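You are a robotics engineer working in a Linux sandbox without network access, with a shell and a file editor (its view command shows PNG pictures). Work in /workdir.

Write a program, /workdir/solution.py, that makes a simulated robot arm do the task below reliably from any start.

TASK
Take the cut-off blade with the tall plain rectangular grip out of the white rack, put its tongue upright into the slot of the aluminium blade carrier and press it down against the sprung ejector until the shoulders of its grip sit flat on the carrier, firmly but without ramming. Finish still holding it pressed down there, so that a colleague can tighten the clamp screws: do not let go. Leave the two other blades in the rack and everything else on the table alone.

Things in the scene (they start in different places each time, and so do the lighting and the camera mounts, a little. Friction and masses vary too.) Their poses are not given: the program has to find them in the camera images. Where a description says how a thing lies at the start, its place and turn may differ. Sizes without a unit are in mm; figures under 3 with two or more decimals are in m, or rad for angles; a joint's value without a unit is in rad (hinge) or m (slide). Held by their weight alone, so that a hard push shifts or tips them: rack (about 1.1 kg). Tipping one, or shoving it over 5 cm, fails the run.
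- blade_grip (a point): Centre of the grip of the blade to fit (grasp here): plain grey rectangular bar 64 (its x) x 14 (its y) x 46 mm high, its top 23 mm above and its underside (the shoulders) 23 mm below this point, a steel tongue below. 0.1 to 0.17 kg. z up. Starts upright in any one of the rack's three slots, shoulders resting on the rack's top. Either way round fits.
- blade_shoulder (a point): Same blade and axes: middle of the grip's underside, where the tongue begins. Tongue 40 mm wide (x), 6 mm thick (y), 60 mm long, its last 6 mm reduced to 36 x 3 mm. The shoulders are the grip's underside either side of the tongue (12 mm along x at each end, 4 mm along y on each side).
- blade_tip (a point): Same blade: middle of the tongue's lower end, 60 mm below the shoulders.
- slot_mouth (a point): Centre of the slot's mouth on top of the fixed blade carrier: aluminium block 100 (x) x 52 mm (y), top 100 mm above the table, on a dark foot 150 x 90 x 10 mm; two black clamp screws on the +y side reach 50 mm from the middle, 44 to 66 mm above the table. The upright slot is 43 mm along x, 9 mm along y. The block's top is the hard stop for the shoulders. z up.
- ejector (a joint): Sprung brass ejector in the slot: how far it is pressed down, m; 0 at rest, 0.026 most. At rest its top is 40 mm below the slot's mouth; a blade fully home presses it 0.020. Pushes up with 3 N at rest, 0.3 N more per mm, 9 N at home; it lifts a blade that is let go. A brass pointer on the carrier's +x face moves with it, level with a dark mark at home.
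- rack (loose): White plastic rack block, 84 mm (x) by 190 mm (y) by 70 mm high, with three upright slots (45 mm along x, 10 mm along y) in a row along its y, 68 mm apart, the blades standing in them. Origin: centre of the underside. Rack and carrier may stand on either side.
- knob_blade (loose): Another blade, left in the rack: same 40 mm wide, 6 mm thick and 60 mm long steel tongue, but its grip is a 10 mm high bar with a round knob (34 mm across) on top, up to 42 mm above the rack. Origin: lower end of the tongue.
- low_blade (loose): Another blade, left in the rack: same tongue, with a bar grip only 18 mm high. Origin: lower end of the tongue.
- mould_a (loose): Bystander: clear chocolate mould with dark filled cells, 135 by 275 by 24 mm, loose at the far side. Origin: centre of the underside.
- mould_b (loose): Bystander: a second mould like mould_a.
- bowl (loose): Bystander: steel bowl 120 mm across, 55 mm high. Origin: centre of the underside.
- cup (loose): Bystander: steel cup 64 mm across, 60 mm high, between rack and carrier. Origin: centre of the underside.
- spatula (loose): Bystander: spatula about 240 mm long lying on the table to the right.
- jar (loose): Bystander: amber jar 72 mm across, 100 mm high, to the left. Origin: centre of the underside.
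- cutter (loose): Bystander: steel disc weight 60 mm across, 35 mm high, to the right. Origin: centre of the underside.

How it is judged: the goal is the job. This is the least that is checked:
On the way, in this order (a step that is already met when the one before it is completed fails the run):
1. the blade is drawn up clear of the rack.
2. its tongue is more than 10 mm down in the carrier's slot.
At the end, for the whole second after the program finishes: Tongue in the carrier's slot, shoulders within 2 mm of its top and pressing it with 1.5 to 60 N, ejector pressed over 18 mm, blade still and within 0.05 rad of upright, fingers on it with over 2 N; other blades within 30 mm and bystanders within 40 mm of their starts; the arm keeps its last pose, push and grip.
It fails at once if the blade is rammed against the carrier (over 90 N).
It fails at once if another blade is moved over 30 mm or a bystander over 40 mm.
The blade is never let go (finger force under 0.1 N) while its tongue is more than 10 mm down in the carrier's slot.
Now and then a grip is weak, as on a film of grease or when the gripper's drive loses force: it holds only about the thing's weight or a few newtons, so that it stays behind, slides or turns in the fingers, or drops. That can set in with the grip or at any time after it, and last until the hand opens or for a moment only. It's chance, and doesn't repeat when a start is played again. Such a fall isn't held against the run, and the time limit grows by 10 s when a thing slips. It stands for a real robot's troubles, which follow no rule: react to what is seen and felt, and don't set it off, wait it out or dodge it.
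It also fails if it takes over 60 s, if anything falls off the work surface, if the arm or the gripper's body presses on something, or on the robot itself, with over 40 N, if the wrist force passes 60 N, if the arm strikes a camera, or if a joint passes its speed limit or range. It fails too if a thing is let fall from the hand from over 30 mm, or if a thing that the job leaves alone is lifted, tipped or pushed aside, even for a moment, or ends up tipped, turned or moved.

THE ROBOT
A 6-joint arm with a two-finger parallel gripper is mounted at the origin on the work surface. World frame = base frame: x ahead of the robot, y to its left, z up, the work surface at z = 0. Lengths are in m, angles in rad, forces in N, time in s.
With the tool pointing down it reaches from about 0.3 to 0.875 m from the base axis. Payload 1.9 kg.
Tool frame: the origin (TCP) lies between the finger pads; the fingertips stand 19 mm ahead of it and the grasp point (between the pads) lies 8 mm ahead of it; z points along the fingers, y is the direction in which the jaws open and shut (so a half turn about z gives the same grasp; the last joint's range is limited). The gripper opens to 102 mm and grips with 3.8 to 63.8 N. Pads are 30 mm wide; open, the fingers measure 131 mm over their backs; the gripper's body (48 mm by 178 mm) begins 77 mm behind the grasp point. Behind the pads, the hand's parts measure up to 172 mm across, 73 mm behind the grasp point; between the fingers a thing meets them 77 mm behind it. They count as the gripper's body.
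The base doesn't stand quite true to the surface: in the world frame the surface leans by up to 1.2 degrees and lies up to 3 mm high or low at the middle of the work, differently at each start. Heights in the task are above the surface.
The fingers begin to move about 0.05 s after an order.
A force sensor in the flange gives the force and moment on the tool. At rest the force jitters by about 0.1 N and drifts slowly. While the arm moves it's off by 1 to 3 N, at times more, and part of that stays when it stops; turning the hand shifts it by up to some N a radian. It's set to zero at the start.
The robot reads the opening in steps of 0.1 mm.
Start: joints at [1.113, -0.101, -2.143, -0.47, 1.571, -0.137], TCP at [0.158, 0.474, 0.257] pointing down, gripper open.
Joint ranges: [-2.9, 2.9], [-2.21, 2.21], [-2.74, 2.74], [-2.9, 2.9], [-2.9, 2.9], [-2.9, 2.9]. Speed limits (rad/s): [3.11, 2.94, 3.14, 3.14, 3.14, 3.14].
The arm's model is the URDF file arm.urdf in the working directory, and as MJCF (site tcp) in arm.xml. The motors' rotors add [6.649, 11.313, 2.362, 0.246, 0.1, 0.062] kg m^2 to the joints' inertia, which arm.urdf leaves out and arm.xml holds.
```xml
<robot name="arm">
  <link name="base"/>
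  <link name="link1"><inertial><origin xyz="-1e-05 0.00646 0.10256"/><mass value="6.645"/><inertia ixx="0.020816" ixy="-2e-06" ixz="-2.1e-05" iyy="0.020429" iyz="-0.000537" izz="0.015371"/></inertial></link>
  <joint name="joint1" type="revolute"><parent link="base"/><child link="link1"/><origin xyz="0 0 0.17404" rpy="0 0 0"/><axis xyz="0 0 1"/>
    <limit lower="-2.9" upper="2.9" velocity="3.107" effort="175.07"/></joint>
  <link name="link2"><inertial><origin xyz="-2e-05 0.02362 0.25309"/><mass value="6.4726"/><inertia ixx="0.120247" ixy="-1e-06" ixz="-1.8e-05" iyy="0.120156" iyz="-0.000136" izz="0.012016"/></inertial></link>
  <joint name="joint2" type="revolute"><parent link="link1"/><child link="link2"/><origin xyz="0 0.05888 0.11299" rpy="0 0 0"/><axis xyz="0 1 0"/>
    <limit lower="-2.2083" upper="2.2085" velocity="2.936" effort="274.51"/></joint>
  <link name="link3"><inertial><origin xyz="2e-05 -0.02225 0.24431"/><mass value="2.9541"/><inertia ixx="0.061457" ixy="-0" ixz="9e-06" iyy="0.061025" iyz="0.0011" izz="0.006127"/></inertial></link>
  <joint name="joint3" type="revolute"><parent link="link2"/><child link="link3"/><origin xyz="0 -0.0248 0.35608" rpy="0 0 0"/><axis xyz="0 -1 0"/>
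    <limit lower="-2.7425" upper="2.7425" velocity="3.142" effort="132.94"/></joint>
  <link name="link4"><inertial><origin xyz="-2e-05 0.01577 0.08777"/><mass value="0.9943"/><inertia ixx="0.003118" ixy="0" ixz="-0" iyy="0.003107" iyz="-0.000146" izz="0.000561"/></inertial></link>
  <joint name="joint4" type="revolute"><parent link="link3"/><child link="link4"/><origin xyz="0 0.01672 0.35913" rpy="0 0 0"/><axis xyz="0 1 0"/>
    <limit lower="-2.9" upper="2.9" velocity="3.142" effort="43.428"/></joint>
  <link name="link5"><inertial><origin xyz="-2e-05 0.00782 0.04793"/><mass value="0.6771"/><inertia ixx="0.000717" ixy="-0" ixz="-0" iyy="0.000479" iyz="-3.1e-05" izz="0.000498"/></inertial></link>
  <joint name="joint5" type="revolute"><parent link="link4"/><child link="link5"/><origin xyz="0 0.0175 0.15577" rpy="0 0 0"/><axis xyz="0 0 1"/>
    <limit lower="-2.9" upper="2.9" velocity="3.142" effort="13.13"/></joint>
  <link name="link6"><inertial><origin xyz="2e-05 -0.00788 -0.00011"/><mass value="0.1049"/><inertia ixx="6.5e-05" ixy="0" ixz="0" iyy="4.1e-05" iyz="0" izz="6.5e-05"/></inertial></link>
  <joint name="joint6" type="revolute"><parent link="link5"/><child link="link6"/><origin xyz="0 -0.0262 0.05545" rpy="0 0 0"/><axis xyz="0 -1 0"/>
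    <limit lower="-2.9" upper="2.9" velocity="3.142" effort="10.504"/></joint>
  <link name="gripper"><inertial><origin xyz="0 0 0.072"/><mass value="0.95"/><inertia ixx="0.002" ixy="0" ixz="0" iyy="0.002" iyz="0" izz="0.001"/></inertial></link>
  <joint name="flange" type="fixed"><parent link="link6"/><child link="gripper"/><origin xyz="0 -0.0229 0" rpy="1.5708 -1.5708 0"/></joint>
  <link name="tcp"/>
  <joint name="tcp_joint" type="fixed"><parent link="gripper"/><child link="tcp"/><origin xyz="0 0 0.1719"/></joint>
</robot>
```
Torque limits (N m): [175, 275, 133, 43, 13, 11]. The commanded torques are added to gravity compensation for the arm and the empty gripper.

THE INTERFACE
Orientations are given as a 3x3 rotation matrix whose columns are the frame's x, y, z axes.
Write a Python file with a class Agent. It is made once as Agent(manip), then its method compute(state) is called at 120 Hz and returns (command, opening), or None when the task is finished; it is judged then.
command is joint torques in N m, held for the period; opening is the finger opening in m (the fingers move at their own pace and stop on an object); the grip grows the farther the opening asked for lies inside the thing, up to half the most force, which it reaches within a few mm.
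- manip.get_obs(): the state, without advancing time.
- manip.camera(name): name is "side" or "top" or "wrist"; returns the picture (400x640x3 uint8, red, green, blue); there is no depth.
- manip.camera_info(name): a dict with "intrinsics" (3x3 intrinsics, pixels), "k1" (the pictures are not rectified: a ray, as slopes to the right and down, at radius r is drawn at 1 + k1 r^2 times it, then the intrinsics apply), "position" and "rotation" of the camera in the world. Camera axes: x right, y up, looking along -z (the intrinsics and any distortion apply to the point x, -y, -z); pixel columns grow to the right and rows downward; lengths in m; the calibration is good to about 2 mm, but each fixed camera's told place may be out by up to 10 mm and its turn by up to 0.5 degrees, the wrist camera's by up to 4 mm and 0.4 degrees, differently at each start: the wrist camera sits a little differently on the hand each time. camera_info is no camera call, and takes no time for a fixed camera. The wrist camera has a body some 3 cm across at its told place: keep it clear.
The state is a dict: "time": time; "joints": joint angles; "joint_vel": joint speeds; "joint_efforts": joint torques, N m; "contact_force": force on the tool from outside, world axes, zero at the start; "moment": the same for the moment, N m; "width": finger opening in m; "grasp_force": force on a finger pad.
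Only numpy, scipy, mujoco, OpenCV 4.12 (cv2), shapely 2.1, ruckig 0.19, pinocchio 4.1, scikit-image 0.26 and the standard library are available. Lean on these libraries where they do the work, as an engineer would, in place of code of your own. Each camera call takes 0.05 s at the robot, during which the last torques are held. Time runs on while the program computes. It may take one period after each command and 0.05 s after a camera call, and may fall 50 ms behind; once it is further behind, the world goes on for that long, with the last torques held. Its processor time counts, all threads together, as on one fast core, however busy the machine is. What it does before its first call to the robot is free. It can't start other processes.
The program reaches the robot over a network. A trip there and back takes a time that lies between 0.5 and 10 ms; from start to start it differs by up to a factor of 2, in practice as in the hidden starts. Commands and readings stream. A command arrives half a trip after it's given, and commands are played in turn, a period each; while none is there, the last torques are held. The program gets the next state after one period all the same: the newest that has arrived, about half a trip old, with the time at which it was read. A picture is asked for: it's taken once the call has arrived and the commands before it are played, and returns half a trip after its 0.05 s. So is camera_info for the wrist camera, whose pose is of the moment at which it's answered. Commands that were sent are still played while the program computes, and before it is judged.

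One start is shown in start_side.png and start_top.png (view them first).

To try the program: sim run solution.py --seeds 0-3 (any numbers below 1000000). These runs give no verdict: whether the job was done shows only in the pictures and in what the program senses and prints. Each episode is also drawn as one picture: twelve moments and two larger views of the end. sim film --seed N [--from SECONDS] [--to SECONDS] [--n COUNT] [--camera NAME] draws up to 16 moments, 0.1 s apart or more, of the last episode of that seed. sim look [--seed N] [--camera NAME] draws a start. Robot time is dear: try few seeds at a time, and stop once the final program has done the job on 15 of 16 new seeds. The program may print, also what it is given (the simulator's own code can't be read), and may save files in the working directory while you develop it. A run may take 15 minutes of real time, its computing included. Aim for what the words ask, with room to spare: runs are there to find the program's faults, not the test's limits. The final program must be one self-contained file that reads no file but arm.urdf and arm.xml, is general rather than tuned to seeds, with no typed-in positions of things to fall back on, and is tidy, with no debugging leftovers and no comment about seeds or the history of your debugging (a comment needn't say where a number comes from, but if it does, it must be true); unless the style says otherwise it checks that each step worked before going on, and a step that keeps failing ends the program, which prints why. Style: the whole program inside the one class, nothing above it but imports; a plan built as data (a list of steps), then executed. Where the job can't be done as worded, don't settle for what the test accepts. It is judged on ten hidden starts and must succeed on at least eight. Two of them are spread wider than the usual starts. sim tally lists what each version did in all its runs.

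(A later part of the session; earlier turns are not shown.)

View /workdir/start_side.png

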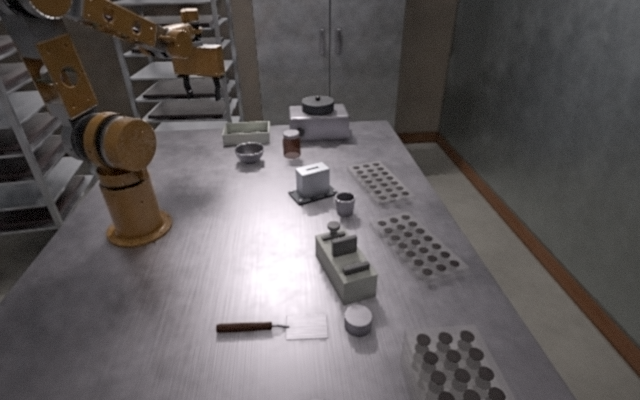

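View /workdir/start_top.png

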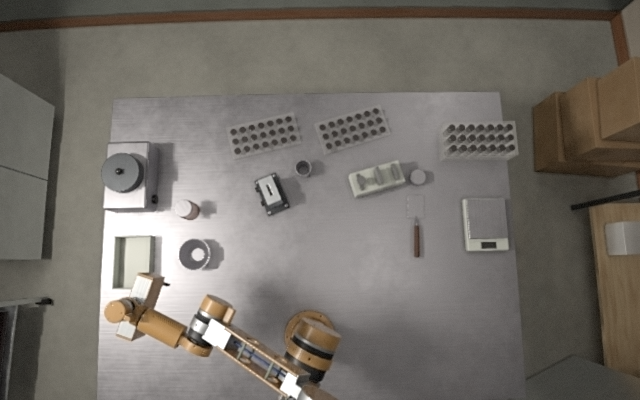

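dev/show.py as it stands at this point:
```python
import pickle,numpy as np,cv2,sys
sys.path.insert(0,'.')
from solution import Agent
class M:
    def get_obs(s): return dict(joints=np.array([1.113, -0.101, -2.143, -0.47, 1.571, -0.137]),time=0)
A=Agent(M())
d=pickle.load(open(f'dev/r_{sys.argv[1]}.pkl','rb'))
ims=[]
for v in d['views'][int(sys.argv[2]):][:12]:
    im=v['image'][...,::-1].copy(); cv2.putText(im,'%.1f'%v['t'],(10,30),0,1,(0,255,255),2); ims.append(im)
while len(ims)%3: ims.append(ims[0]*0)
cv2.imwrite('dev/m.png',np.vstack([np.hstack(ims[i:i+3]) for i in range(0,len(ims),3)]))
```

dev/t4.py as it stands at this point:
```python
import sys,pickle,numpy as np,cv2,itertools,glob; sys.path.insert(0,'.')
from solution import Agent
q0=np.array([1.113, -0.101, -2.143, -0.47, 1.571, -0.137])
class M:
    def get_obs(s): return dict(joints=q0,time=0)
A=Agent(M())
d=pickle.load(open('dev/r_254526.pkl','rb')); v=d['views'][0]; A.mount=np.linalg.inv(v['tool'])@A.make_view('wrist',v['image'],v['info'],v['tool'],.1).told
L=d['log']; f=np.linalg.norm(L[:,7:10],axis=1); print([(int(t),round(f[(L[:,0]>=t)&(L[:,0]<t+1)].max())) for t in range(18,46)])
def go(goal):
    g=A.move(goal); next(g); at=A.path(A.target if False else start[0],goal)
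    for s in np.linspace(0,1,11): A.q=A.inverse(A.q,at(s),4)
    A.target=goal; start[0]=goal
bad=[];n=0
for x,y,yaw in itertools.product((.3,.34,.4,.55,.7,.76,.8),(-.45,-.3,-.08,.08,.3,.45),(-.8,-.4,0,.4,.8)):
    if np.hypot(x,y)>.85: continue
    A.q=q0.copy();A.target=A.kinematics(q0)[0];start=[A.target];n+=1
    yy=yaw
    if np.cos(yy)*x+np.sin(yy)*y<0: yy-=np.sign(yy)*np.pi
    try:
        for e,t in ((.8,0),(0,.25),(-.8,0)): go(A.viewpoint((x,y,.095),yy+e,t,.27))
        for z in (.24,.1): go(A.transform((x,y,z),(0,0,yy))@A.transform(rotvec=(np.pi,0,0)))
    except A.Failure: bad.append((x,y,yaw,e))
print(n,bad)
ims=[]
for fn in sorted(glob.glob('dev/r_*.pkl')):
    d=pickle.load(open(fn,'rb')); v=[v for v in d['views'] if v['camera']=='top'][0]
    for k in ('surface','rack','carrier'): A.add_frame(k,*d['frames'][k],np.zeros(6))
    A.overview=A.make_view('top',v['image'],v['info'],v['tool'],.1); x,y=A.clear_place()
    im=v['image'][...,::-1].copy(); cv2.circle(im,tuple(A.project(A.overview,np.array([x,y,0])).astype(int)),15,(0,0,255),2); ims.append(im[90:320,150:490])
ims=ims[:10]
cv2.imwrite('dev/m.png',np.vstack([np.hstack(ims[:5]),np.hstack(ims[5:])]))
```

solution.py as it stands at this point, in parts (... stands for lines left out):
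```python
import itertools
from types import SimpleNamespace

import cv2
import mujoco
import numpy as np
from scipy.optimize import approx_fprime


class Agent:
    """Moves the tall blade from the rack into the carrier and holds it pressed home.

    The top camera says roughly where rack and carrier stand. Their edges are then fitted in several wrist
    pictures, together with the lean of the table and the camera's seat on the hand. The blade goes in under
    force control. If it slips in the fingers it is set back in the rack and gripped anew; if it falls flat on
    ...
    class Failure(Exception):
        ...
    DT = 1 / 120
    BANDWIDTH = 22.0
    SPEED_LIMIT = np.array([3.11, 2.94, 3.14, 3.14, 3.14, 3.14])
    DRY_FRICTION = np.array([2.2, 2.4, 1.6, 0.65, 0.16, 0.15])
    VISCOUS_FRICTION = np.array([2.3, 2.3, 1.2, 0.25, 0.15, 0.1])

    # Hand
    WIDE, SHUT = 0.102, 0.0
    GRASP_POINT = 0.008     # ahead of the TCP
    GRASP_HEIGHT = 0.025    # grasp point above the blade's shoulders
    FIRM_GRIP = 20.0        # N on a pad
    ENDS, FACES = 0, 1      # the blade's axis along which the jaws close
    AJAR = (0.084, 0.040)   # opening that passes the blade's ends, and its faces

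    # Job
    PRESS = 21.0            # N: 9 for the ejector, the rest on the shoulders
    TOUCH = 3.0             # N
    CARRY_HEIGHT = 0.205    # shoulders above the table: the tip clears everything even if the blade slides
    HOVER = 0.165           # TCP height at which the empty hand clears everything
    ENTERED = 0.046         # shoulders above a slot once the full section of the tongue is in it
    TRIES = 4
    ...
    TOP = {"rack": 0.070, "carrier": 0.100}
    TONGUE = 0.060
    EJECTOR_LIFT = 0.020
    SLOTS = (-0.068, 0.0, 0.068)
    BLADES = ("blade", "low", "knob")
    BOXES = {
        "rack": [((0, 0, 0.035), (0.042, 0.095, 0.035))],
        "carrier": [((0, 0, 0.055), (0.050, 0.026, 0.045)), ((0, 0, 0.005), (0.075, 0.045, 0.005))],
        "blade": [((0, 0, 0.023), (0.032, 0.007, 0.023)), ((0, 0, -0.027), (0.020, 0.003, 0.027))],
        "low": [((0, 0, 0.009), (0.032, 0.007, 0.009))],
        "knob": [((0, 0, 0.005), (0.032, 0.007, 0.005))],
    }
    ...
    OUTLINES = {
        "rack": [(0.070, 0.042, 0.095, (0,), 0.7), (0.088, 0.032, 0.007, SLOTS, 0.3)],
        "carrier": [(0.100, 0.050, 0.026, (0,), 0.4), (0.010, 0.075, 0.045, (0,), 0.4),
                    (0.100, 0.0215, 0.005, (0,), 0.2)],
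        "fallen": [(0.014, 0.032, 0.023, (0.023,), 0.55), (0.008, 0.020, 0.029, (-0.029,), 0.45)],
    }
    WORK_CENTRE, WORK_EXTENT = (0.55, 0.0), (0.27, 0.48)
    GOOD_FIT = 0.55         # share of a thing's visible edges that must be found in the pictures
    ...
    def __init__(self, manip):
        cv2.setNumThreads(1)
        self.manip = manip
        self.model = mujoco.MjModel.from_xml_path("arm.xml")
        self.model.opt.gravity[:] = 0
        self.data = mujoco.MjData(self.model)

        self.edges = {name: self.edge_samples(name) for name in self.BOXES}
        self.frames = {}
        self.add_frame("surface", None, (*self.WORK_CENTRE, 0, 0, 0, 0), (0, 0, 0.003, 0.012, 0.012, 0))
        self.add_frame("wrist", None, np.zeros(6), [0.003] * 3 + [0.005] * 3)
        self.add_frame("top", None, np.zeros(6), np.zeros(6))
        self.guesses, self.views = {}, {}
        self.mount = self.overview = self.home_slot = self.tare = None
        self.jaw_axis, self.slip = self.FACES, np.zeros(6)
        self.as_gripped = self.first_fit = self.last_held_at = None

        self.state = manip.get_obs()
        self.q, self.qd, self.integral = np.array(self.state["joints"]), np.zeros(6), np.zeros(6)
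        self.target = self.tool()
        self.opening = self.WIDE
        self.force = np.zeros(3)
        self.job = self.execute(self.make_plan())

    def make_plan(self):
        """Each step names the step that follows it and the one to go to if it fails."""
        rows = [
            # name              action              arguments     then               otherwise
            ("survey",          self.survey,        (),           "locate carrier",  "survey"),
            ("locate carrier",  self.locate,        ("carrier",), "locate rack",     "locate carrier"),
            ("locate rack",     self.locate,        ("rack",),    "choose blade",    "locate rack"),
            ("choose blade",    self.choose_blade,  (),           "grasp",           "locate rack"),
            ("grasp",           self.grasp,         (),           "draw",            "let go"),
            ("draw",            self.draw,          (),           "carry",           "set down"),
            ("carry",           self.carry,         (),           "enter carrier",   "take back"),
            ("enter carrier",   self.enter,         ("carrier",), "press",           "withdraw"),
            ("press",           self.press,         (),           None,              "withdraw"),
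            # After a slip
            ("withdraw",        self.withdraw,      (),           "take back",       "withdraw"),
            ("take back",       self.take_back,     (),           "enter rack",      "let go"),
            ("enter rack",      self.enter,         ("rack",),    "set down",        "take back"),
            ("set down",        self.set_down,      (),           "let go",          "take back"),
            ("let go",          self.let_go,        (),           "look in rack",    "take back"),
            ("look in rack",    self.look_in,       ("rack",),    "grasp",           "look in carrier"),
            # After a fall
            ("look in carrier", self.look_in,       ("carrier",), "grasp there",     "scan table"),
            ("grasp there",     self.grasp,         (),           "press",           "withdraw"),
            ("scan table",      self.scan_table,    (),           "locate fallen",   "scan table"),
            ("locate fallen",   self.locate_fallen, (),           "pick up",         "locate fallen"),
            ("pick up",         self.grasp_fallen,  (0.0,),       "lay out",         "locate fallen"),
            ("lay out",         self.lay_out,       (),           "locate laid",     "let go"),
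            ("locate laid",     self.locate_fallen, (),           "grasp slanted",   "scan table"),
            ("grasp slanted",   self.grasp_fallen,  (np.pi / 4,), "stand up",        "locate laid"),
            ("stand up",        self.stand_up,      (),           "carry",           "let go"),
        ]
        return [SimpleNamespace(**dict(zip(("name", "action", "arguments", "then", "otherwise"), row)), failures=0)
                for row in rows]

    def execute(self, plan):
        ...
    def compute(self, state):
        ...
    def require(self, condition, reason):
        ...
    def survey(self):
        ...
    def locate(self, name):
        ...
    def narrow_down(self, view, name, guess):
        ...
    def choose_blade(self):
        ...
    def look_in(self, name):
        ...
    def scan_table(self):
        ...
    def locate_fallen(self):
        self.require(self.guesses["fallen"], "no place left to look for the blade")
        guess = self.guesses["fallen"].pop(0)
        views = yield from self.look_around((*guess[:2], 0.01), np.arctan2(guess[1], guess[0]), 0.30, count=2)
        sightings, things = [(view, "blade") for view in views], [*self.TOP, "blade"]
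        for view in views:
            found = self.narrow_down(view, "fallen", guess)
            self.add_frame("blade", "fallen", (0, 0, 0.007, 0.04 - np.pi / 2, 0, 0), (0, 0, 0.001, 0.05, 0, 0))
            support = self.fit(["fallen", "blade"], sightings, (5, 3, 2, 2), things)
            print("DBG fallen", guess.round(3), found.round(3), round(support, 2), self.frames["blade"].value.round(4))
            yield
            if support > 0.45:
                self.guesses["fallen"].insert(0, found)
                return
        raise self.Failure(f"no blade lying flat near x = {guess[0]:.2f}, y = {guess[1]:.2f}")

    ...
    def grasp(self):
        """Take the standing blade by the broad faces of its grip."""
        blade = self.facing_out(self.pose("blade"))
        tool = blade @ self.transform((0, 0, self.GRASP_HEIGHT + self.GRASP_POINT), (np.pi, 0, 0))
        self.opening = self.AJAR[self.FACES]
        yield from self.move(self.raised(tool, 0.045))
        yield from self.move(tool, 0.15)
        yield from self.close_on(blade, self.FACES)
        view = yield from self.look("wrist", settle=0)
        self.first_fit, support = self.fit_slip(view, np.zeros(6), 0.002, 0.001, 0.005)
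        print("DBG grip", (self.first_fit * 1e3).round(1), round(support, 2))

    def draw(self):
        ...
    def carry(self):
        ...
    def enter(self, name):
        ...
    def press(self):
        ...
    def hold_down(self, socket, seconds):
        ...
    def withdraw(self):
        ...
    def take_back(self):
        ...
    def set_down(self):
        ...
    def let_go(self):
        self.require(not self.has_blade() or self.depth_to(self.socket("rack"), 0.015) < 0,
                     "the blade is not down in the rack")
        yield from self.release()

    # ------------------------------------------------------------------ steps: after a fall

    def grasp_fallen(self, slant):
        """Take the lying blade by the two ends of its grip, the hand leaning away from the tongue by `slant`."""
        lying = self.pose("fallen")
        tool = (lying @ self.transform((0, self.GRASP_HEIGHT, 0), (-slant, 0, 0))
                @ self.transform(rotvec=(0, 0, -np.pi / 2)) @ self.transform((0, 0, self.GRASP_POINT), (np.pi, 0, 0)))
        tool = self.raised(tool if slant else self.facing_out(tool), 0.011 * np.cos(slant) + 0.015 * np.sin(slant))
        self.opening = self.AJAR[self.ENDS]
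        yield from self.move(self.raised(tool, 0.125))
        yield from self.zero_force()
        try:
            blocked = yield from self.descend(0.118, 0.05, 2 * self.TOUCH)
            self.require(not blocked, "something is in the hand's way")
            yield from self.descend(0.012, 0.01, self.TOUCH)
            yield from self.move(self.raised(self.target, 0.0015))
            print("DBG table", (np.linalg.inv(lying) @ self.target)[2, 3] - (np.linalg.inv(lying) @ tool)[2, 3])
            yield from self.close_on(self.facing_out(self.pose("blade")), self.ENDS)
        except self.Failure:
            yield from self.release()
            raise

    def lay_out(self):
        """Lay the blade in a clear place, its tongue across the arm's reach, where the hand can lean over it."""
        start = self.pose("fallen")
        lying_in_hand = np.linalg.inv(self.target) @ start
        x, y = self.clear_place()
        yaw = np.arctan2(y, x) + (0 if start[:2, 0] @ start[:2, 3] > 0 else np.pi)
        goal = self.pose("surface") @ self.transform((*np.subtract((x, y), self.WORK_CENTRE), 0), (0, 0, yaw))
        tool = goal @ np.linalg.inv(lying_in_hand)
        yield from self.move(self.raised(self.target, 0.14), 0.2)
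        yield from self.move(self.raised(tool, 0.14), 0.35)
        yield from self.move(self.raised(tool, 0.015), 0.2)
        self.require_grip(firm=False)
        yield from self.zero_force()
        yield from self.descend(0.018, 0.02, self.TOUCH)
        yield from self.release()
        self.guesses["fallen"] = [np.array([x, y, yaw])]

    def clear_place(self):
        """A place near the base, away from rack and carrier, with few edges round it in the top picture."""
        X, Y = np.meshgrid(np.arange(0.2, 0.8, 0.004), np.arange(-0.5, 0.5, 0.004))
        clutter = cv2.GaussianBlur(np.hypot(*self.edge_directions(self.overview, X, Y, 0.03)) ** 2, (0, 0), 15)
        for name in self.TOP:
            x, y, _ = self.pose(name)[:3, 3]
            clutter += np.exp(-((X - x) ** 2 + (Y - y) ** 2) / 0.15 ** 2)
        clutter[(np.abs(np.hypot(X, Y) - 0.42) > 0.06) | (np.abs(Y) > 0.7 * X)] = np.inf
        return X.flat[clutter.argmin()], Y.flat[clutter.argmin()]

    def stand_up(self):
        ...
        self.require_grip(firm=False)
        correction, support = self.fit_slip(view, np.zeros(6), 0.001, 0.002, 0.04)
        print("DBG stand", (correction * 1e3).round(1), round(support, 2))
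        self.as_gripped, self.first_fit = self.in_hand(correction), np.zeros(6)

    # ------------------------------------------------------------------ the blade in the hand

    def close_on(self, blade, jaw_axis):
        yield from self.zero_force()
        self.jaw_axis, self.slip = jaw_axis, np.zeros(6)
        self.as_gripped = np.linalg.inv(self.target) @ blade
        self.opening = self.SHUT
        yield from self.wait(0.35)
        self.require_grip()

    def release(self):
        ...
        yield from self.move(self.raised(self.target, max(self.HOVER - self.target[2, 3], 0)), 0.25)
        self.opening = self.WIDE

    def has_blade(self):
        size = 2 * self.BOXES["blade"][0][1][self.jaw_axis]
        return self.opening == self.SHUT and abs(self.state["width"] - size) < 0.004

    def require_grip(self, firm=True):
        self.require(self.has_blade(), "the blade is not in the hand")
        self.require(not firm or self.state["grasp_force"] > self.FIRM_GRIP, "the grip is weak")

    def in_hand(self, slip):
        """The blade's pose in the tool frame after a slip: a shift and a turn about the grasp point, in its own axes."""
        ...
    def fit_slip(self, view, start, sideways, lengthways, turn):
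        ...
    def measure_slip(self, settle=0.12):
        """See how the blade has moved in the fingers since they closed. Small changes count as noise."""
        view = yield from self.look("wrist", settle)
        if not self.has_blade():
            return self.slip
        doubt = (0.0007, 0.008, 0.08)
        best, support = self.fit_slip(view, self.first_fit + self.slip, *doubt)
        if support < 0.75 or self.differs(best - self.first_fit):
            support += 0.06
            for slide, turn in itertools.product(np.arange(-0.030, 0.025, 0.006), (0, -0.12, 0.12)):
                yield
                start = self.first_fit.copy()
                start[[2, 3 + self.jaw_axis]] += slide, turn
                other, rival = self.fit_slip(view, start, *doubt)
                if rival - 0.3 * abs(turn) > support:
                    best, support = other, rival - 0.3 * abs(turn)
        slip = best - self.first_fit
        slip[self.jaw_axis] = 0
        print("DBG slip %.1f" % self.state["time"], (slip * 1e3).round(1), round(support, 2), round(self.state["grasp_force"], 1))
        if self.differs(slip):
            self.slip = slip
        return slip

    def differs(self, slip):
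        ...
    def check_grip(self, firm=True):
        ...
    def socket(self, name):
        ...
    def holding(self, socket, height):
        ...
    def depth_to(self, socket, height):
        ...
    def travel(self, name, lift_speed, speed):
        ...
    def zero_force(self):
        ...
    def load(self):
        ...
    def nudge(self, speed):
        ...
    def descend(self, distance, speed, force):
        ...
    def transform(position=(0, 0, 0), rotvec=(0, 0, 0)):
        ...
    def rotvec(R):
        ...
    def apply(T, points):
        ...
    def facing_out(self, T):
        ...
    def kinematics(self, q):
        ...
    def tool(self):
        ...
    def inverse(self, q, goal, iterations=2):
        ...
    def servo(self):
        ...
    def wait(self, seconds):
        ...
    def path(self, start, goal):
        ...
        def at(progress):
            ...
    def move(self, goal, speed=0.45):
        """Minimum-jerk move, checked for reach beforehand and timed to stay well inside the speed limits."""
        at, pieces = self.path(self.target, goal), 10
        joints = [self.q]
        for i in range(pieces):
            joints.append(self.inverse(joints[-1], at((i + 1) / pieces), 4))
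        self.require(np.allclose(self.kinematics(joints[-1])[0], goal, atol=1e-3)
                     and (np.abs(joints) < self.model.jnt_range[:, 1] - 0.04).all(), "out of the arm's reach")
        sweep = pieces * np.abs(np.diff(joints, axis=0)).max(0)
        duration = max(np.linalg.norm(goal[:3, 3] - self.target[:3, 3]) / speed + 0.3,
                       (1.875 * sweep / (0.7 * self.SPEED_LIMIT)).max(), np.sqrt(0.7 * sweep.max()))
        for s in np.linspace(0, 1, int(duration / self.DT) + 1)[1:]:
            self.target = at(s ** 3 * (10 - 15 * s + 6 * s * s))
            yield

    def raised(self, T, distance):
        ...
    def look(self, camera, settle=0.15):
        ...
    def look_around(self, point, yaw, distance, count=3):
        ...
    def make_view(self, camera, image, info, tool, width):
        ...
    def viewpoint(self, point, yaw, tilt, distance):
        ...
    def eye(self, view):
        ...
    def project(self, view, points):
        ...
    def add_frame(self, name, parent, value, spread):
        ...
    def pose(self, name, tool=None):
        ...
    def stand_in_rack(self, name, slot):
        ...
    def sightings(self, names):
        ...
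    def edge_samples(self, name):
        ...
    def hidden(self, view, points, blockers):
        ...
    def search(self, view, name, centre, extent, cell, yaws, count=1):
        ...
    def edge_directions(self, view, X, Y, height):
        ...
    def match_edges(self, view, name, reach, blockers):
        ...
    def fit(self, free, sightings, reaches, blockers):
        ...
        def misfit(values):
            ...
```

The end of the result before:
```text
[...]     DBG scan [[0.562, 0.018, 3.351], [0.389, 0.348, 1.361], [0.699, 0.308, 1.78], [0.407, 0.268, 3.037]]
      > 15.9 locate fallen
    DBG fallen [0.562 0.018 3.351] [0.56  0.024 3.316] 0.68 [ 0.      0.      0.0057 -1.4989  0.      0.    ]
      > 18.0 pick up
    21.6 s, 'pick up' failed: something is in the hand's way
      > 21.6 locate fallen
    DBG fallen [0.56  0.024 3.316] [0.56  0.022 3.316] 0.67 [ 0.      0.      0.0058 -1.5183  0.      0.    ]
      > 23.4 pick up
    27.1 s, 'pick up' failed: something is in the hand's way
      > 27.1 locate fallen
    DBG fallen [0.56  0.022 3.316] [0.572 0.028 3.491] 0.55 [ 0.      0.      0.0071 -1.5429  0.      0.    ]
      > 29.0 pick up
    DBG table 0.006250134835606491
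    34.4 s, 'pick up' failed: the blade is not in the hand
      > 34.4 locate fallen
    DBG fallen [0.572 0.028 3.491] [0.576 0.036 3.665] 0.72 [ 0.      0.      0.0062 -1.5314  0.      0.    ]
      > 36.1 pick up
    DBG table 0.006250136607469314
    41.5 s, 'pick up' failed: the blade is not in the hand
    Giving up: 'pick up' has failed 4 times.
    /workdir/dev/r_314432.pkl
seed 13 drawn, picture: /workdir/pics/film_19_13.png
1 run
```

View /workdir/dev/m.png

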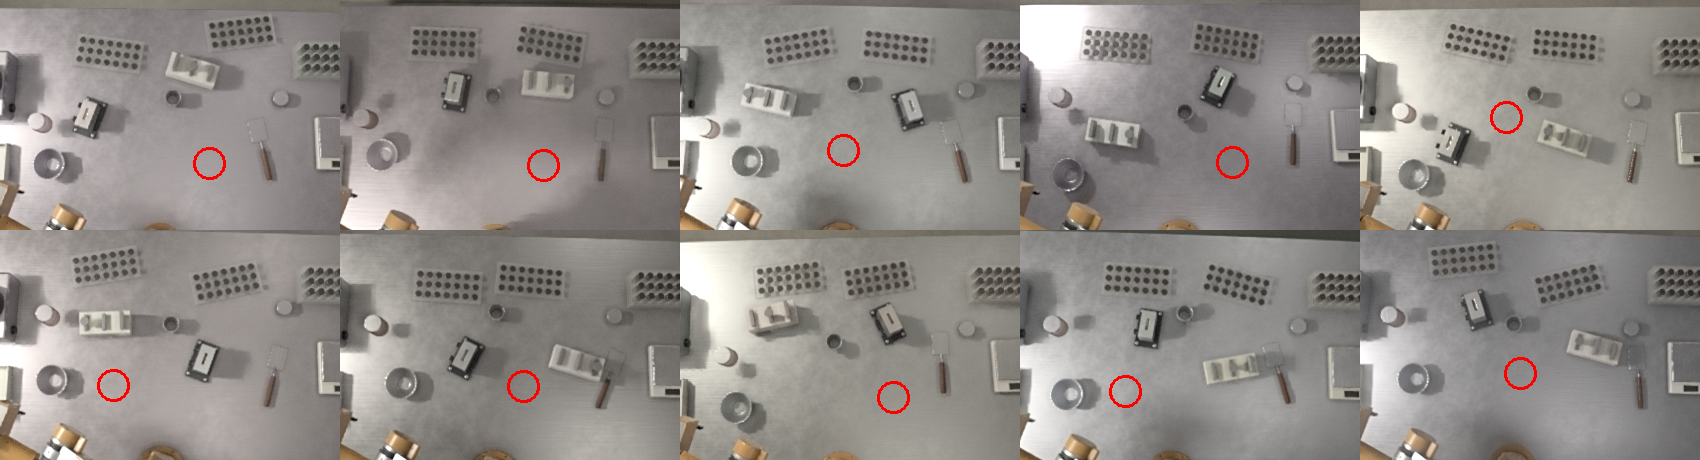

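```bash
cd /workdir; python dev/show.py 314432 9; python - <<'E'
import pickle,numpy as np
np.set_printoptions(precision=1,suppress=True,linewidth=200)
L=pickle.load(open('dev/r_254526.pkl','rb'))['log']
for r in L[(L[:,0]>22.1)&(L[:,0]<23.5)][::5]: print('%.2f'%r[0],r[1:4]*1e3,r[4:7]*1e3,r[7:10],r[13]*1e3)
L=pickle.load(open('dev/r_314432.pkl','rb'))['log']
for r in L[(L[:,0]>19.5)&(L[:,0]<21.2)][::8]: print('%.2f'%r[0],r[1:4]*1e3,r[4:7]*1e3,r[7:10],r[13]*1e3)
E
```

View /workdir/dev/m.png

```text
22.11 [414.8 151.3  19.2] [414.8 151.3  18.7] [-1.8  2.6  0.5] 84.032
22.15 [414.7 151.3  18.3] [414.8 151.3  18. ] [-0.8  2.7  0.6] 84.032
22.19 [414.7 151.3  17.8] [414.8 151.3  17.6] [-1.1  2.7  0.5] 84.032
22.23 [414.6 151.3  17.3] [414.8 151.3  17.2] [-1.   3.   0.5] 84.032
22.27 [414.6 151.3  16.8] [414.8 151.3  16.7] [-1.3  3.3  0.4] 84.032
22.32 [414.6 151.3  16.4] [414.8 151.3  16.3] [-1.1  3.4  0.7] 84.032
22.36 [414.7 151.3  16. ] [414.8 151.3  15.9] [-1.2  3.   0.6] 84.032
22.40 [414.7 151.3  15.6] [414.8 151.3  15.5] [-1.   2.9  0.6] 84.032
22.44 [414.7 151.3  15.2] [414.8 151.3  15.1] [-0.5  3.   0.5] 84.032
22.48 [414.7 151.3  14.8] [414.8 151.3  14.7] [-0.9  3.3  0.4] 84.032
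22.52 [414.8 151.3  14.4] [414.8 151.3  14.3] [-11.5   3.1  19.8] 84.032
22.57 [414.8 151.3  14.5] [414.8 151.3  14.4] [-8.2  4.   8.3] 84.032
22.61 [414.9 151.3  14.7] [414.8 151.3  14.6] [-1.7  3.3  0.4] 84.032
22.65 [415.  151.3  15. ] [414.8 151.3  14.9] [-1.1  2.8  0.2] 84.032
22.69 [415.1 151.3  15.4] [414.8 151.3  15.3] [-1.2  2.8  0.2] 84.032
22.73 [415.2 151.3  15.7] [414.8 151.3  15.6] [-1.2  3.1  0.4] 84.032
22.77 [415.2 151.3  15.9] [414.8 151.3  15.8] [-1.   3.1  0.5] 84.032
22.82 [415.3 151.4  16. ] [414.8 151.3  15.8] [-0.9  3.1  0.9] 84.032
22.86 [415.3 151.4  16. ] [414.8 151.3  15.8] [-0.5  3.2  0.6] 84.032
22.90 [415.3 151.4  16. ] [414.8 151.3  15.8] [-0.8  3.1  0.4] 84.032
22.94 [415.3 151.4  16.1] [414.8 151.3  15.8] [-0.8  3.3  0.7] 84.032
22.98 [415.3 151.4  16.1] [414.8 151.3  15.8] [-0.7  3.2  0.8] 84.032
23.02 [415.4 151.4  16.1] [414.8 151.3  15.8] [-1.3  3.1  0.5] 80.598
23.07 [415.4 151.4  16.1] [414.8 151.3  15.8] [-1.1  2.9  0.7] 71.81099999999999
23.11 [415.3 151.3  16.1] [414.8 151.3  15.8] [-0.1  3.1 -0.7] 63.832
23.15 [415.3 151.3  16.1] [414.8 151.3  15.8] [-0.3  2.8  0.5] 63.832
23.19 [415.3 151.3  16.1] [414.8 151.3  15.8] [-0.2  2.6  0.5] 63.832
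23.23 [415.3 151.3  16.1] [414.8 151.3  15.8] [-0.1  2.7  0.2] 63.832
23.27 [415.2 151.3  16.1] [414.8 151.3  15.8] [-0.4  2.6  0.4] 63.832
23.32 [415.2 151.3  16.1] [414.8 151.3  15.9] [-0.4  2.6  0. ] 63.832
23.36 [414.9 151.2  16.2] [414.8 151.3  16.4] [-0.4  3.2 -1.3] 63.832
23.40 [414.3 151.1  16.8] [414.8 151.3  17.7] [-0.9  3.6 -2.6] 63.832
23.44 [413.9 151.   18.5] [414.8 151.3  20.1] [-0.6  3.5 -2. ] 63.832
23.48 [413.7 151.   21.7] [414.7 151.4  23.9] [-1.   3.9 -2.6] 63.832
19.51 [564.1  -2.2 139. ] [564.1  -2.3 138.3] [6.2 1.  0. ] 84.032
19.57 [564.1  -2.1 135.7] [564.1  -2.3 135. ] [5.6 0.9 0.9] 84.032
19.64 [564.   -2.1 132.4] [564.   -2.2 131.6] [6.7 0.8 0.4] 84.032
19.71 [564.   -2.1 129.1] [564.   -2.2 128.3] [6.4 0.1 1. ] 84.032
19.77 [564.   -2.1 125.8] [564.   -2.2 125. ] [6.4 0.4 0.6] 84.032
19.84 [563.9  -2.1 122.4] [563.9  -2.2 121.6] [5.5 1.1 1. ] 84.032
19.91 [563.9  -2.1 119.1] [563.9  -2.2 118.3] [5.9 0.9 0.5] 84.032
19.98 [563.8  -2.1 115.8] [563.8  -2.2 115. ] [7.2 1.4 0.6] 84.032
20.04 [563.8  -2.1 112.5] [563.8  -2.2 111.6] [6.2 1.7 0.6] 84.032
20.11 [563.8  -2.1 109.2] [563.7  -2.2 108.3] [5.7 0.1 0.5] 84.032
20.18 [563.7  -2.1 105.8] [563.7  -2.1 105. ] [ 5.5 -0.6  0.8] 84.032
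20.24 [563.7  -2.1 102.5] [563.6  -2.1 101.6] [6.3 1.  0.6] 84.032
20.31 [563.6  -2.1  99.2] [563.6  -2.1  98.3] [6.  0.9 0.1] 84.032
20.38 [563.6  -2.1  95.8] [563.6  -2.1  95. ] [6.  1.4 0.5] 84.032
20.44 [563.5  -2.1  92.5] [563.5  -2.1  91.6] [7.3 0.1 0.3] 84.032
20.51 [563.5  -2.1  89.2] [563.5  -2.1  88.3] [7.5 0.5 0.7] 84.032
20.57 [563.5  -2.1  85.9] [563.4  -2.1  85. ] [ 7.3  0.8 -0.6] 84.032
20.64 [563.5  -2.1  82.5] [563.4  -2.1  81.6] [6.9 0.2 0.7] 84.032
20.71 [563.4  -2.1  79.2] [563.3  -2.   78.3] [ 6.7 -0.4  0.5] 84.032
20.77 [564.3  -2.2  78.9] [563.3  -2.   77.9] [6.5 0.  4.2] 84.032
20.84 [564.1  -2.3  78.7] [563.3  -2.   77.9] [6.  0.5 0.7] 73.831
20.91 [563.8  -2.3  78.4] [563.3  -2.   77.9] [5.7 0.5 1.1] 56.257000000000005
20.98 [563.7  -2.3  78.3] [563.3  -2.   77.9] [6.3 0.3 2.1] 44.036
21.04 [563.4  -2.2  78.5] [563.3  -2.   79.1] [ 6.6  0.1 -0.7] 41.006
21.11 [562.8  -2.2  82.3] [563.4  -2.1  84.4] [ 6.6  0.9 -0.7] 40.198
21.18 [562.9  -2.2  91.6] [563.6  -2.1  95.1] [ 7.2  1.7 -1.9] 40.097
```

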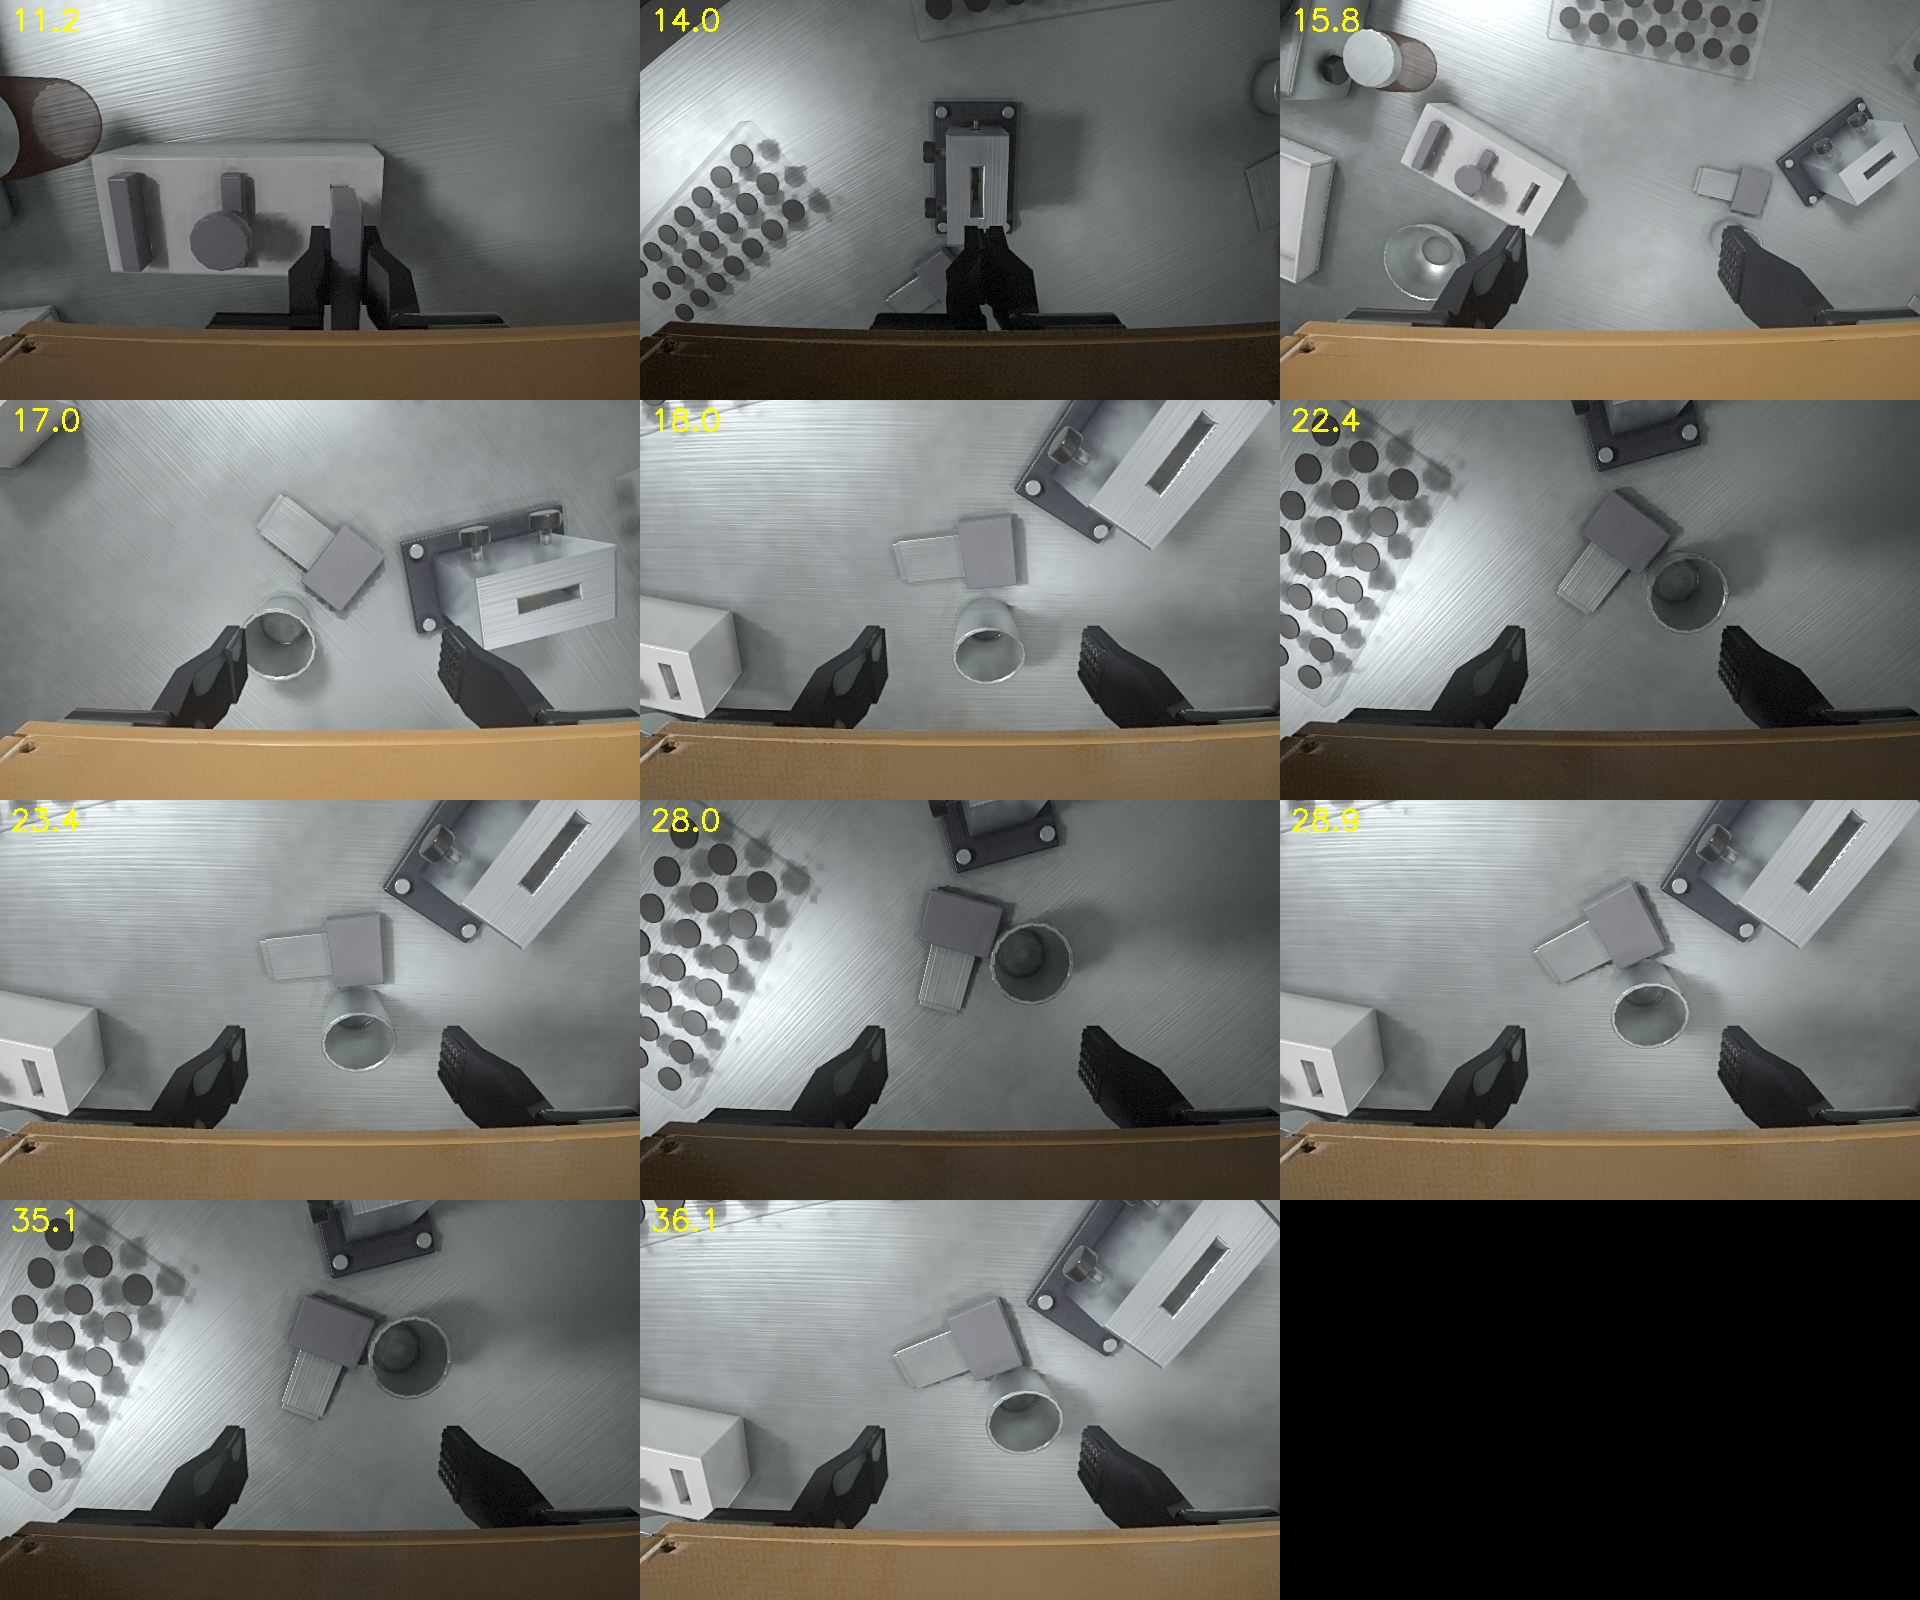

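```bash
cd /workdir; python - <<'E'
s=open('solution.py').read()
def rep(a,b):
    global s
    assert s.count(a)==1,(s.count(a),a)
    s=s.replace(a,b)
def between(a,b,new):
    global s
    i=s.index(a); j=s.index(b,i); s=s[:i]+new+s[j:]
rep('import approx_fprime\n','import approx_fprime\nfrom shapely import Point, Polygon\n')
rep('''    AJAR = (0.084, 0.040)   # opening that passes the blade's ends, and its faces
''','''    AJAR = 0.020            # spare opening when the fingers pass the blade
''')
rep('''    SLOTS = (''','''    THICKNESS = 0.014
    # Holds on the lying blade: distance from the shoulders towards the grip's top, and the width there.
    BY_GRIP = (GRASP_HEIGHT, 0.064)
    LYING_HOLDS = (BY_GRIP, (-0.020, 0.040), (-0.040, 0.040))
    CUP_RADIUS, CUP_HEIGHT = 0.032, 0.060
    SLOTS = (''')
rep('''self.grasp_fallen,  (0.0,),       "lay out"''','''self.pick_up,       (),           "lay out"''')
rep('''self.grasp_fallen,  (np.pi / 4,), "stand up"''','''self.grasp_slanted, (),           "stand up"''')
rep('''        self.jaw_axis, self.slip = self.FACES, np.zeros(6)
''','''        self.jaw_axis, self.span, self.slip = self.FACES, self.THICKNESS, np.zeros(6)
        self.tried_holds = []
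''')
rep('''                self.guesses["fallen"].insert(0, found)
''','''                self.guesses["fallen"].insert(0, found)
                self.views["fallen"] = views
''')
rep('''        tool = blade @ self.transform((0, 0, self.GRASP_HEIGHT + self.GRASP_POINT), (np.pi, 0, 0))
        self.opening = self.AJAR[self.FACES]
''','''        # Close to the base the elbow folds too far unless the hand leans outwards.
        nearest = min(np.hypot(*T[:2, 3]) for T in (blade, self.socket("carrier")))
        lean = np.clip(6 * (0.38 - nearest), 0, 0.4)
        tool = (blade @ self.transform((0, 0, self.GRASP_HEIGHT), (0, lean, 0))
                @ self.transform((0, 0, self.GRASP_POINT), (np.pi, 0, 0)))
        self.open_for(self.FACES, self.THICKNESS)
''')
rep('self.close_on(blade, self.FACES)','self.close_on(blade)')
between('    def grasp_fallen(','    def lay_out','''    def pick_up(self):
        """Take the lying blade from straight above, by the hold that leaves most room round the hand."""
        cup = self.find_cup()
        yield
        room = {hold: self.room(hold, cup) for hold in self.LYING_HOLDS}
        print("DBG room", cup and np.round(cup.centroid.coords[0], 3), {k: round(v, 3) for k, v in room.items()})
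        holds = [hold for hold in self.LYING_HOLDS if room[hold] > 0.002]
        self.require(holds, "there is no room for the hand where the blade lies")
        hold = min(holds, key=lambda hold: (self.tried_holds.count(hold), -min(room[hold], 0.02)))
        self.tried_holds.append(hold)
        yield from self.grasp_lying(hold, 0.0)

    def grasp_slanted(self):
        """Lean the hand halfway over the grip, so that it leans as far the other way once the blade is upright."""
        yield from self.grasp_lying(self.BY_GRIP, np.pi / 4)

    def grasp_lying(self, hold, slant):
        along, span = hold
        tool = (self.pose("fallen") @ self.transform((0, along, 0), (-slant, 0, 0))
                @ self.transform(rotvec=(0, 0, -np.pi / 2)) @ self.transform((0, 0, self.GRASP_POINT), (np.pi, 0, 0)))
        pad_corner = 0.011 * np.cos(slant) + 0.015 * np.sin(slant)
        self.open_for(self.ENDS, span)
        yield from self.move(self.raised(tool if slant else self.facing_out(tool), pad_corner + 0.125))
        yield from self.zero_force()
        try:
            blocked = yield from self.descend(0.121, 0.05, 1.5 * self.TOUCH)
            self.require(not blocked, "something is in the hand's way")
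            yield from self.descend(0.007, 0.006, self.TOUCH)
            yield from self.move(self.raised(self.target, 0.001))
            yield from self.close_on(self.facing_out(self.pose("blade")))
        except self.Failure:
            yield from self.release()
            raise

    def find_cup(self):
        """The cup's outline if its rim shows near the fallen blade, else None."""
        cell, margin = 0.002, 20
        X, Y = np.meshgrid(*[c + cell * np.arange(-90, 91) for c in self.pose("fallen")[:2, 3]])
        height = self.pose("fallen")[2, 3] + self.CUP_HEIGHT
        cosine, sine = np.mean([self.edge_directions(view, X, Y, height) for view in self.views["fallen"]], 0)
        v, u = cell * np.mgrid[-margin:margin + 1, -margin:margin + 1]
        rim, angle = np.abs(np.hypot(u, v) - self.CUP_RADIUS) < cell, 2 * np.arctan2(v, u)
        score = (cv2.filter2D(cosine, -1, rim * np.cos(angle)) + cv2.filter2D(sine, -1, rim * np.sin(angle))) / rim.sum()
        best = score.argmax()
        print("DBG cup", round(score.max(), 2), X.flat[best], Y.flat[best])
        return Point(X.flat[best], Y.flat[best]).buffer(self.CUP_RADIUS) if score.flat[best] > 0.4 else None

    def room(self, hold, cup):
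        """Least level distance between the upright hand at a hold and the things that reach up to its parts."""
        def rectangle(T, hx, hy):
            return Polygon(self.apply(T, np.array([(hx, hy, 0), (hx, -hy, 0), (-hx, -hy, 0), (-hx, hy, 0)]))[:, :2])

        along, span = hold
        at, jaw = self.pose("fallen") @ self.transform((0, along, 0)), (span + self.AJAR) / 2
        tips, fingers, body = rectangle(at, jaw + 0.015, 0.015), rectangle(at, jaw + 0.032, 0.016), rectangle(at, 0.089, 0.024)
        carrier, rack = self.pose("carrier"), self.pose("rack")
        pairs = [(tips, rectangle(carrier, 0.075, 0.045)), (fingers, rectangle(carrier, 0.050, 0.050)),
                 (body, rectangle(carrier, 0.050, 0.026)), (fingers, rectangle(rack, 0.042, 0.095)),
                 (body, rectangle(rack, 0.032, 0.085)), (fingers, cup)]
        return min(part.distance(thing) for part, thing in pairs if thing)

''')
rep('(np.abs(np.hypot(X, Y) - 0.42) > 0.06)','(np.abs(np.hypot(X, Y) - 0.45) > 0.05)')
between('    def close_on(','    def require_grip','''    def open_for(self, jaw_axis, span):
        self.jaw_axis, self.span, self.opening = jaw_axis, span, span + self.AJAR

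    def close_on(self, blade):
        yield from self.zero_force()
        self.as_gripped, self.slip = np.linalg.inv(self.target) @ blade, np.zeros(6)
        self.opening = self.SHUT
        yield from self.wait(0.35)
        self.require_grip()

    def release(self):
        self.opening = self.span + self.AJAR
        yield from self.wait(0.25)
        yield from self.move(self.raised(self.target, max(self.HOVER - self.target[2, 3], 0)), 0.25)
        self.opening = self.WIDE

    def has_blade(self):
        return self.opening == self.SHUT and abs(self.state["width"] - self.span) < 0.003

''')
rep('self.model.jnt_range[:, 1] - 0.04','self.model.jnt_range[:, 1] - 0.03')
between('        doubt = (0.0007','        slip = best - self.first_fit','''        best, support = self.fit_slip(view, self.first_fit + self.slip, 0.0005, 0.004, 0.012)
        if support < 0.7 or self.differs(best - self.first_fit):
            support += 0.04
            for slide, turn in itertools.product(np.arange(-0.036, 0.025, 0.005), (0, -0.08, 0.08, -0.16, 0.16)):
                yield
                start = self.first_fit.copy()
                start[[2, 3 + self.jaw_axis]] += slide, turn
                other, rival = self.fit_slip(view, start, 0.0005, 0.004, 0.04 if turn else 0.012)
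                if rival - 0.6 * abs(turn) > support:
                    best, support = other, rival - 0.6 * abs(turn)
''')
open('solution.py','w').write(s)
E
cat > dev/t5.py <<'E'
import sys,pickle,numpy as np,cv2,itertools,glob,time; sys.path.insert(0,'.')
from solution import Agent
np.set_printoptions(suppress=True,linewidth=200)
q0=np.array([1.113, -0.101, -2.143, -0.47, 1.571, -0.137])
class M:
    def get_obs(s): return dict(joints=q0,time=0)
A=Agent(M())
def drain(g):
    try:
        while 1: next(g)
    except StopIteration as e: return e.value
for fn in sorted(glob.glob('dev/r_*.pkl')):
    d=pickle.load(open(fn,'rb')); print(fn); prev=False
    for v in d['views']:
        if v['camera']!='wrist': continue
        held=.013<v['width']<.0145
        for k,(p,val) in v['frames'].items(): A.add_frame(k,p,val,np.zeros(6))
        view=A.make_view('wrist',v['image'],v['info'],v['tool'],v['width'])
        if held and not prev:
            A.as_gripped=A.transform((0,0,.033),(np.pi,0,0));A.slip=np.zeros(6);A.opening=0
            A.first_fit,_=A.fit_slip(view,np.zeros(6),.002,.001,.005)
        elif held:
            A.state=dict(time=v['t'],width=v['width'],grasp_force=0)
            def look(*a):
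                yield
                return view
            A.look=look; drain(A.measure_slip())
        prev=held
    if 'fallen' in d['frames'] and len(sys.argv)>1:
        W=[v for v in d['views'] if v['width']>.1 and v['t']>16]
        for a,b,c in zip(d['views'],d['views'][1:],d['views'][2:]):
            if 'fallen' in c['frames'] and a['width']>.1 and b['width']>.1 and ('fallen' not in b['frames'] or (b['frames']['fallen'][1]!=c['frames']['fallen'][1]).any()):
                for k,(p,val) in c['frames'].items(): A.add_frame(k,p,val,np.zeros(6))
                A.views['fallen']=[A.make_view('wrist',v['image'],v['info'],v['tool'],v['width']) for v in (a,b)]
                cup=A.find_cup(); print(b['t'],[round(A.room(h,cup),3) for h in A.LYING_HOLDS])
E
python dev/t5.py 1
```

```text
dev/r_174371.pkl
DBG slip 10.5 [-0.1  0.  -0.6  0.   6.4  0. ] 0.87 0
DBG slip 13.1 [-0.1  0.  -0.7  0.   2.5  0. ] 0.84 0
DBG slip 15.6 [-0.2  0.  -0.3  0.   5.1  0. ] 0.8 0
DBG slip 19.1 [-0.   0.  -0.2  0.   2.4  0. ] 0.83 0
dev/r_174372.pkl
DBG slip 10.6 [-0.   0.  -0.8  0.  -2.1  0. ] 0.71 0
DBG slip 13.1 [-0.2  0.  -0.6  0.   0.1  0. ] 0.79 0
DBG slip 15.6 [-0.1  0.  -0.8  0.  -0.2  0. ] 0.74 0
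DBG slip 18.9 [-0.1  0.  -0.8  0.   0.7  0. ] 0.86 0
dev/r_174379.pkl
DBG slip 11.6 [ 0.   0.  -0.4  0.  -3.5  0. ] 0.86 0
DBG slip 14.4 [-0.1  0.  -0.7  0.  -0.5  0. ] 0.82 0
DBG slip 16.9 [-0.   0.  -0.6  0.   0.4  0. ] 0.75 0
DBG slip 20.4 [-0.1  0.  -0.1  0.   1.3  0. ] 0.85 0
dev/r_174386.pkl
DBG slip 11.3 [-0.1  0.   0.5  0.   0.   0. ] 0.71 0
DBG slip 14.2 [-0.1  0.   0.1  0.  -4.7  0. ] 0.77 0
DBG slip 16.7 [ 0.   0.   0.4  0.  -3.3  0. ] 0.76 0
DBG slip 20.0 [ 0.1  0.   1.4  0.  -5.4  0. ] 0.87 0
dev/r_254526.pkl
DBG slip 10.2 [ 0.1  0.  -0.1  0.  -2.5  0. ] 0.78 0
DBG cup 0.35 0.3897354947096842 0.18536344385056647
18.4583 [0.002, 0.0, 0.0]
DBG cup 0.41 0.517050457588032 -0.302367536048124
30.6917 [0.0, 0.0, 0.019]
dev/r_256277.pkl
DBG slip 12.1 [-0.1  0.   0.5  0.  -2.3  0. ] 0.84 0
DBG slip 14.1 [-0.1  0.   0.7  0.  -2.8  0. ] 0.73 0
DBG slip 19.3 [-0.   0.   1.8  0.  -4.1  0. ] 0.86 0
dev/r_259027.pkl
DBG slip 11.0 [ -0.2   0.  -37.1   0.   -1.8   0. ] 0.75 0
DBG slip 18.6 [ 0.1  0.  -2.3  0.   1.8  0. ] 0.72 0
DBG slip 21.0 [-0.1  0.  -0.9  0.  -0.3  0. ] 0.81 0
DBG slip 22.9 [-0.1  0.  -0.6  0.   1.6  0. ] 0.71 0
DBG slip 25.2 [ 0.   0.  -0.3  0.  -0.5  0. ] 0.83 0
dev/r_269283.pkl
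DBG slip 11.6 [-0.1  0.  -1.2  0.  -4.7  0. ] 0.81 0
DBG slip 13.8 [ 0.   0.  -1.3  0.  -2.   0. ] 0.84 0
DBG slip 19.1 [ 0.1  0.  -1.4  0.   0.1  0. ] 0.9 0
dev/r_295918.pkl
DBG slip 14.4 [-0.3  0.  -4.6  0.   0.6  0. ] 0.74 0
DBG slip 17.1 [-0.5  0.  -4.7  0.   2.5  0. ] 0.67 0
DBG slip 19.5 [ -0.1   0.  -28.9   0.  179.9   0. ] 0.62 0
DBG slip 22.6 [-0.2  0.  -7.4  0.  -2.2  0. ] 0.77 0
dev/r_304663.pkl
DBG slip 10.6 [-0.1  0.  -0.1  0.  -2.5  0. ] 0.75 0
DBG slip 13.3 [-0.2  0.  -0.6  0.  -4.7  0. ] 0.74 0
DBG slip 15.7 [-0.1  0.  -0.3  0.  -2.9  0. ] 0.71 0
DBG slip 19.7 [-0.1  0.   3.5  0.  -1.9  0. ] 0.73 0
DBG slip 21.1 [-0.2  0.   8.7  0.  -1.3  0. ] 0.82 0
DBG slip 22.5 [-0.3  0.   9.   0.  -2.7  0. ] 0.82 0
DBG slip 23.9 [-0.3  0.   8.9  0.  -3.1  0. ] 0.82 0
DBG slip 27.1 [-0.3  0.  10.   0.  -7.2  0. ] 0.82 0
DBG slip 30.0 [-0.2  0.   9.7  0.  -4.3  0. ] 0.82 0
DBG slip 37.6 [ 0.1  0.  -0.8  0.  -3.5  0. ] 0.8 0
DBG slip 40.3 [-0.1  0.  -1.7  0.  -4.2  0. ] 0.8 0
DBG slip 42.8 [-0.2  0.  -3.7  0.   3.7  0. ] 0.73 0
DBG slip 46.0 [ 0.   0.  -0.4  0.  -2.8  0. ] 0.8 0
dev/r_314432.pkl
DBG slip 11.2 [-0.1  0.  -1.5  0.  -0.7  0. ] 0.72 0
DBG cup 0.53 0.48618820504352694 -0.0030741676319201577
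17.9917 [0.0, 0.0, 0.008]
DBG cup 0.51 0.5021893293781127 -0.008154876601287872
23.4333 [0.0, 0.0, 0.014]
DBG cup 0.66 0.5257349416806879 -0.012298823071348434
28.9417 [0.0, 0.0, 0.008]
dev/r_320437.pkl
DBG slip 10.7 [-0.1  0.  -0.1  0.  -0.5  0. ] 0.75 0
```

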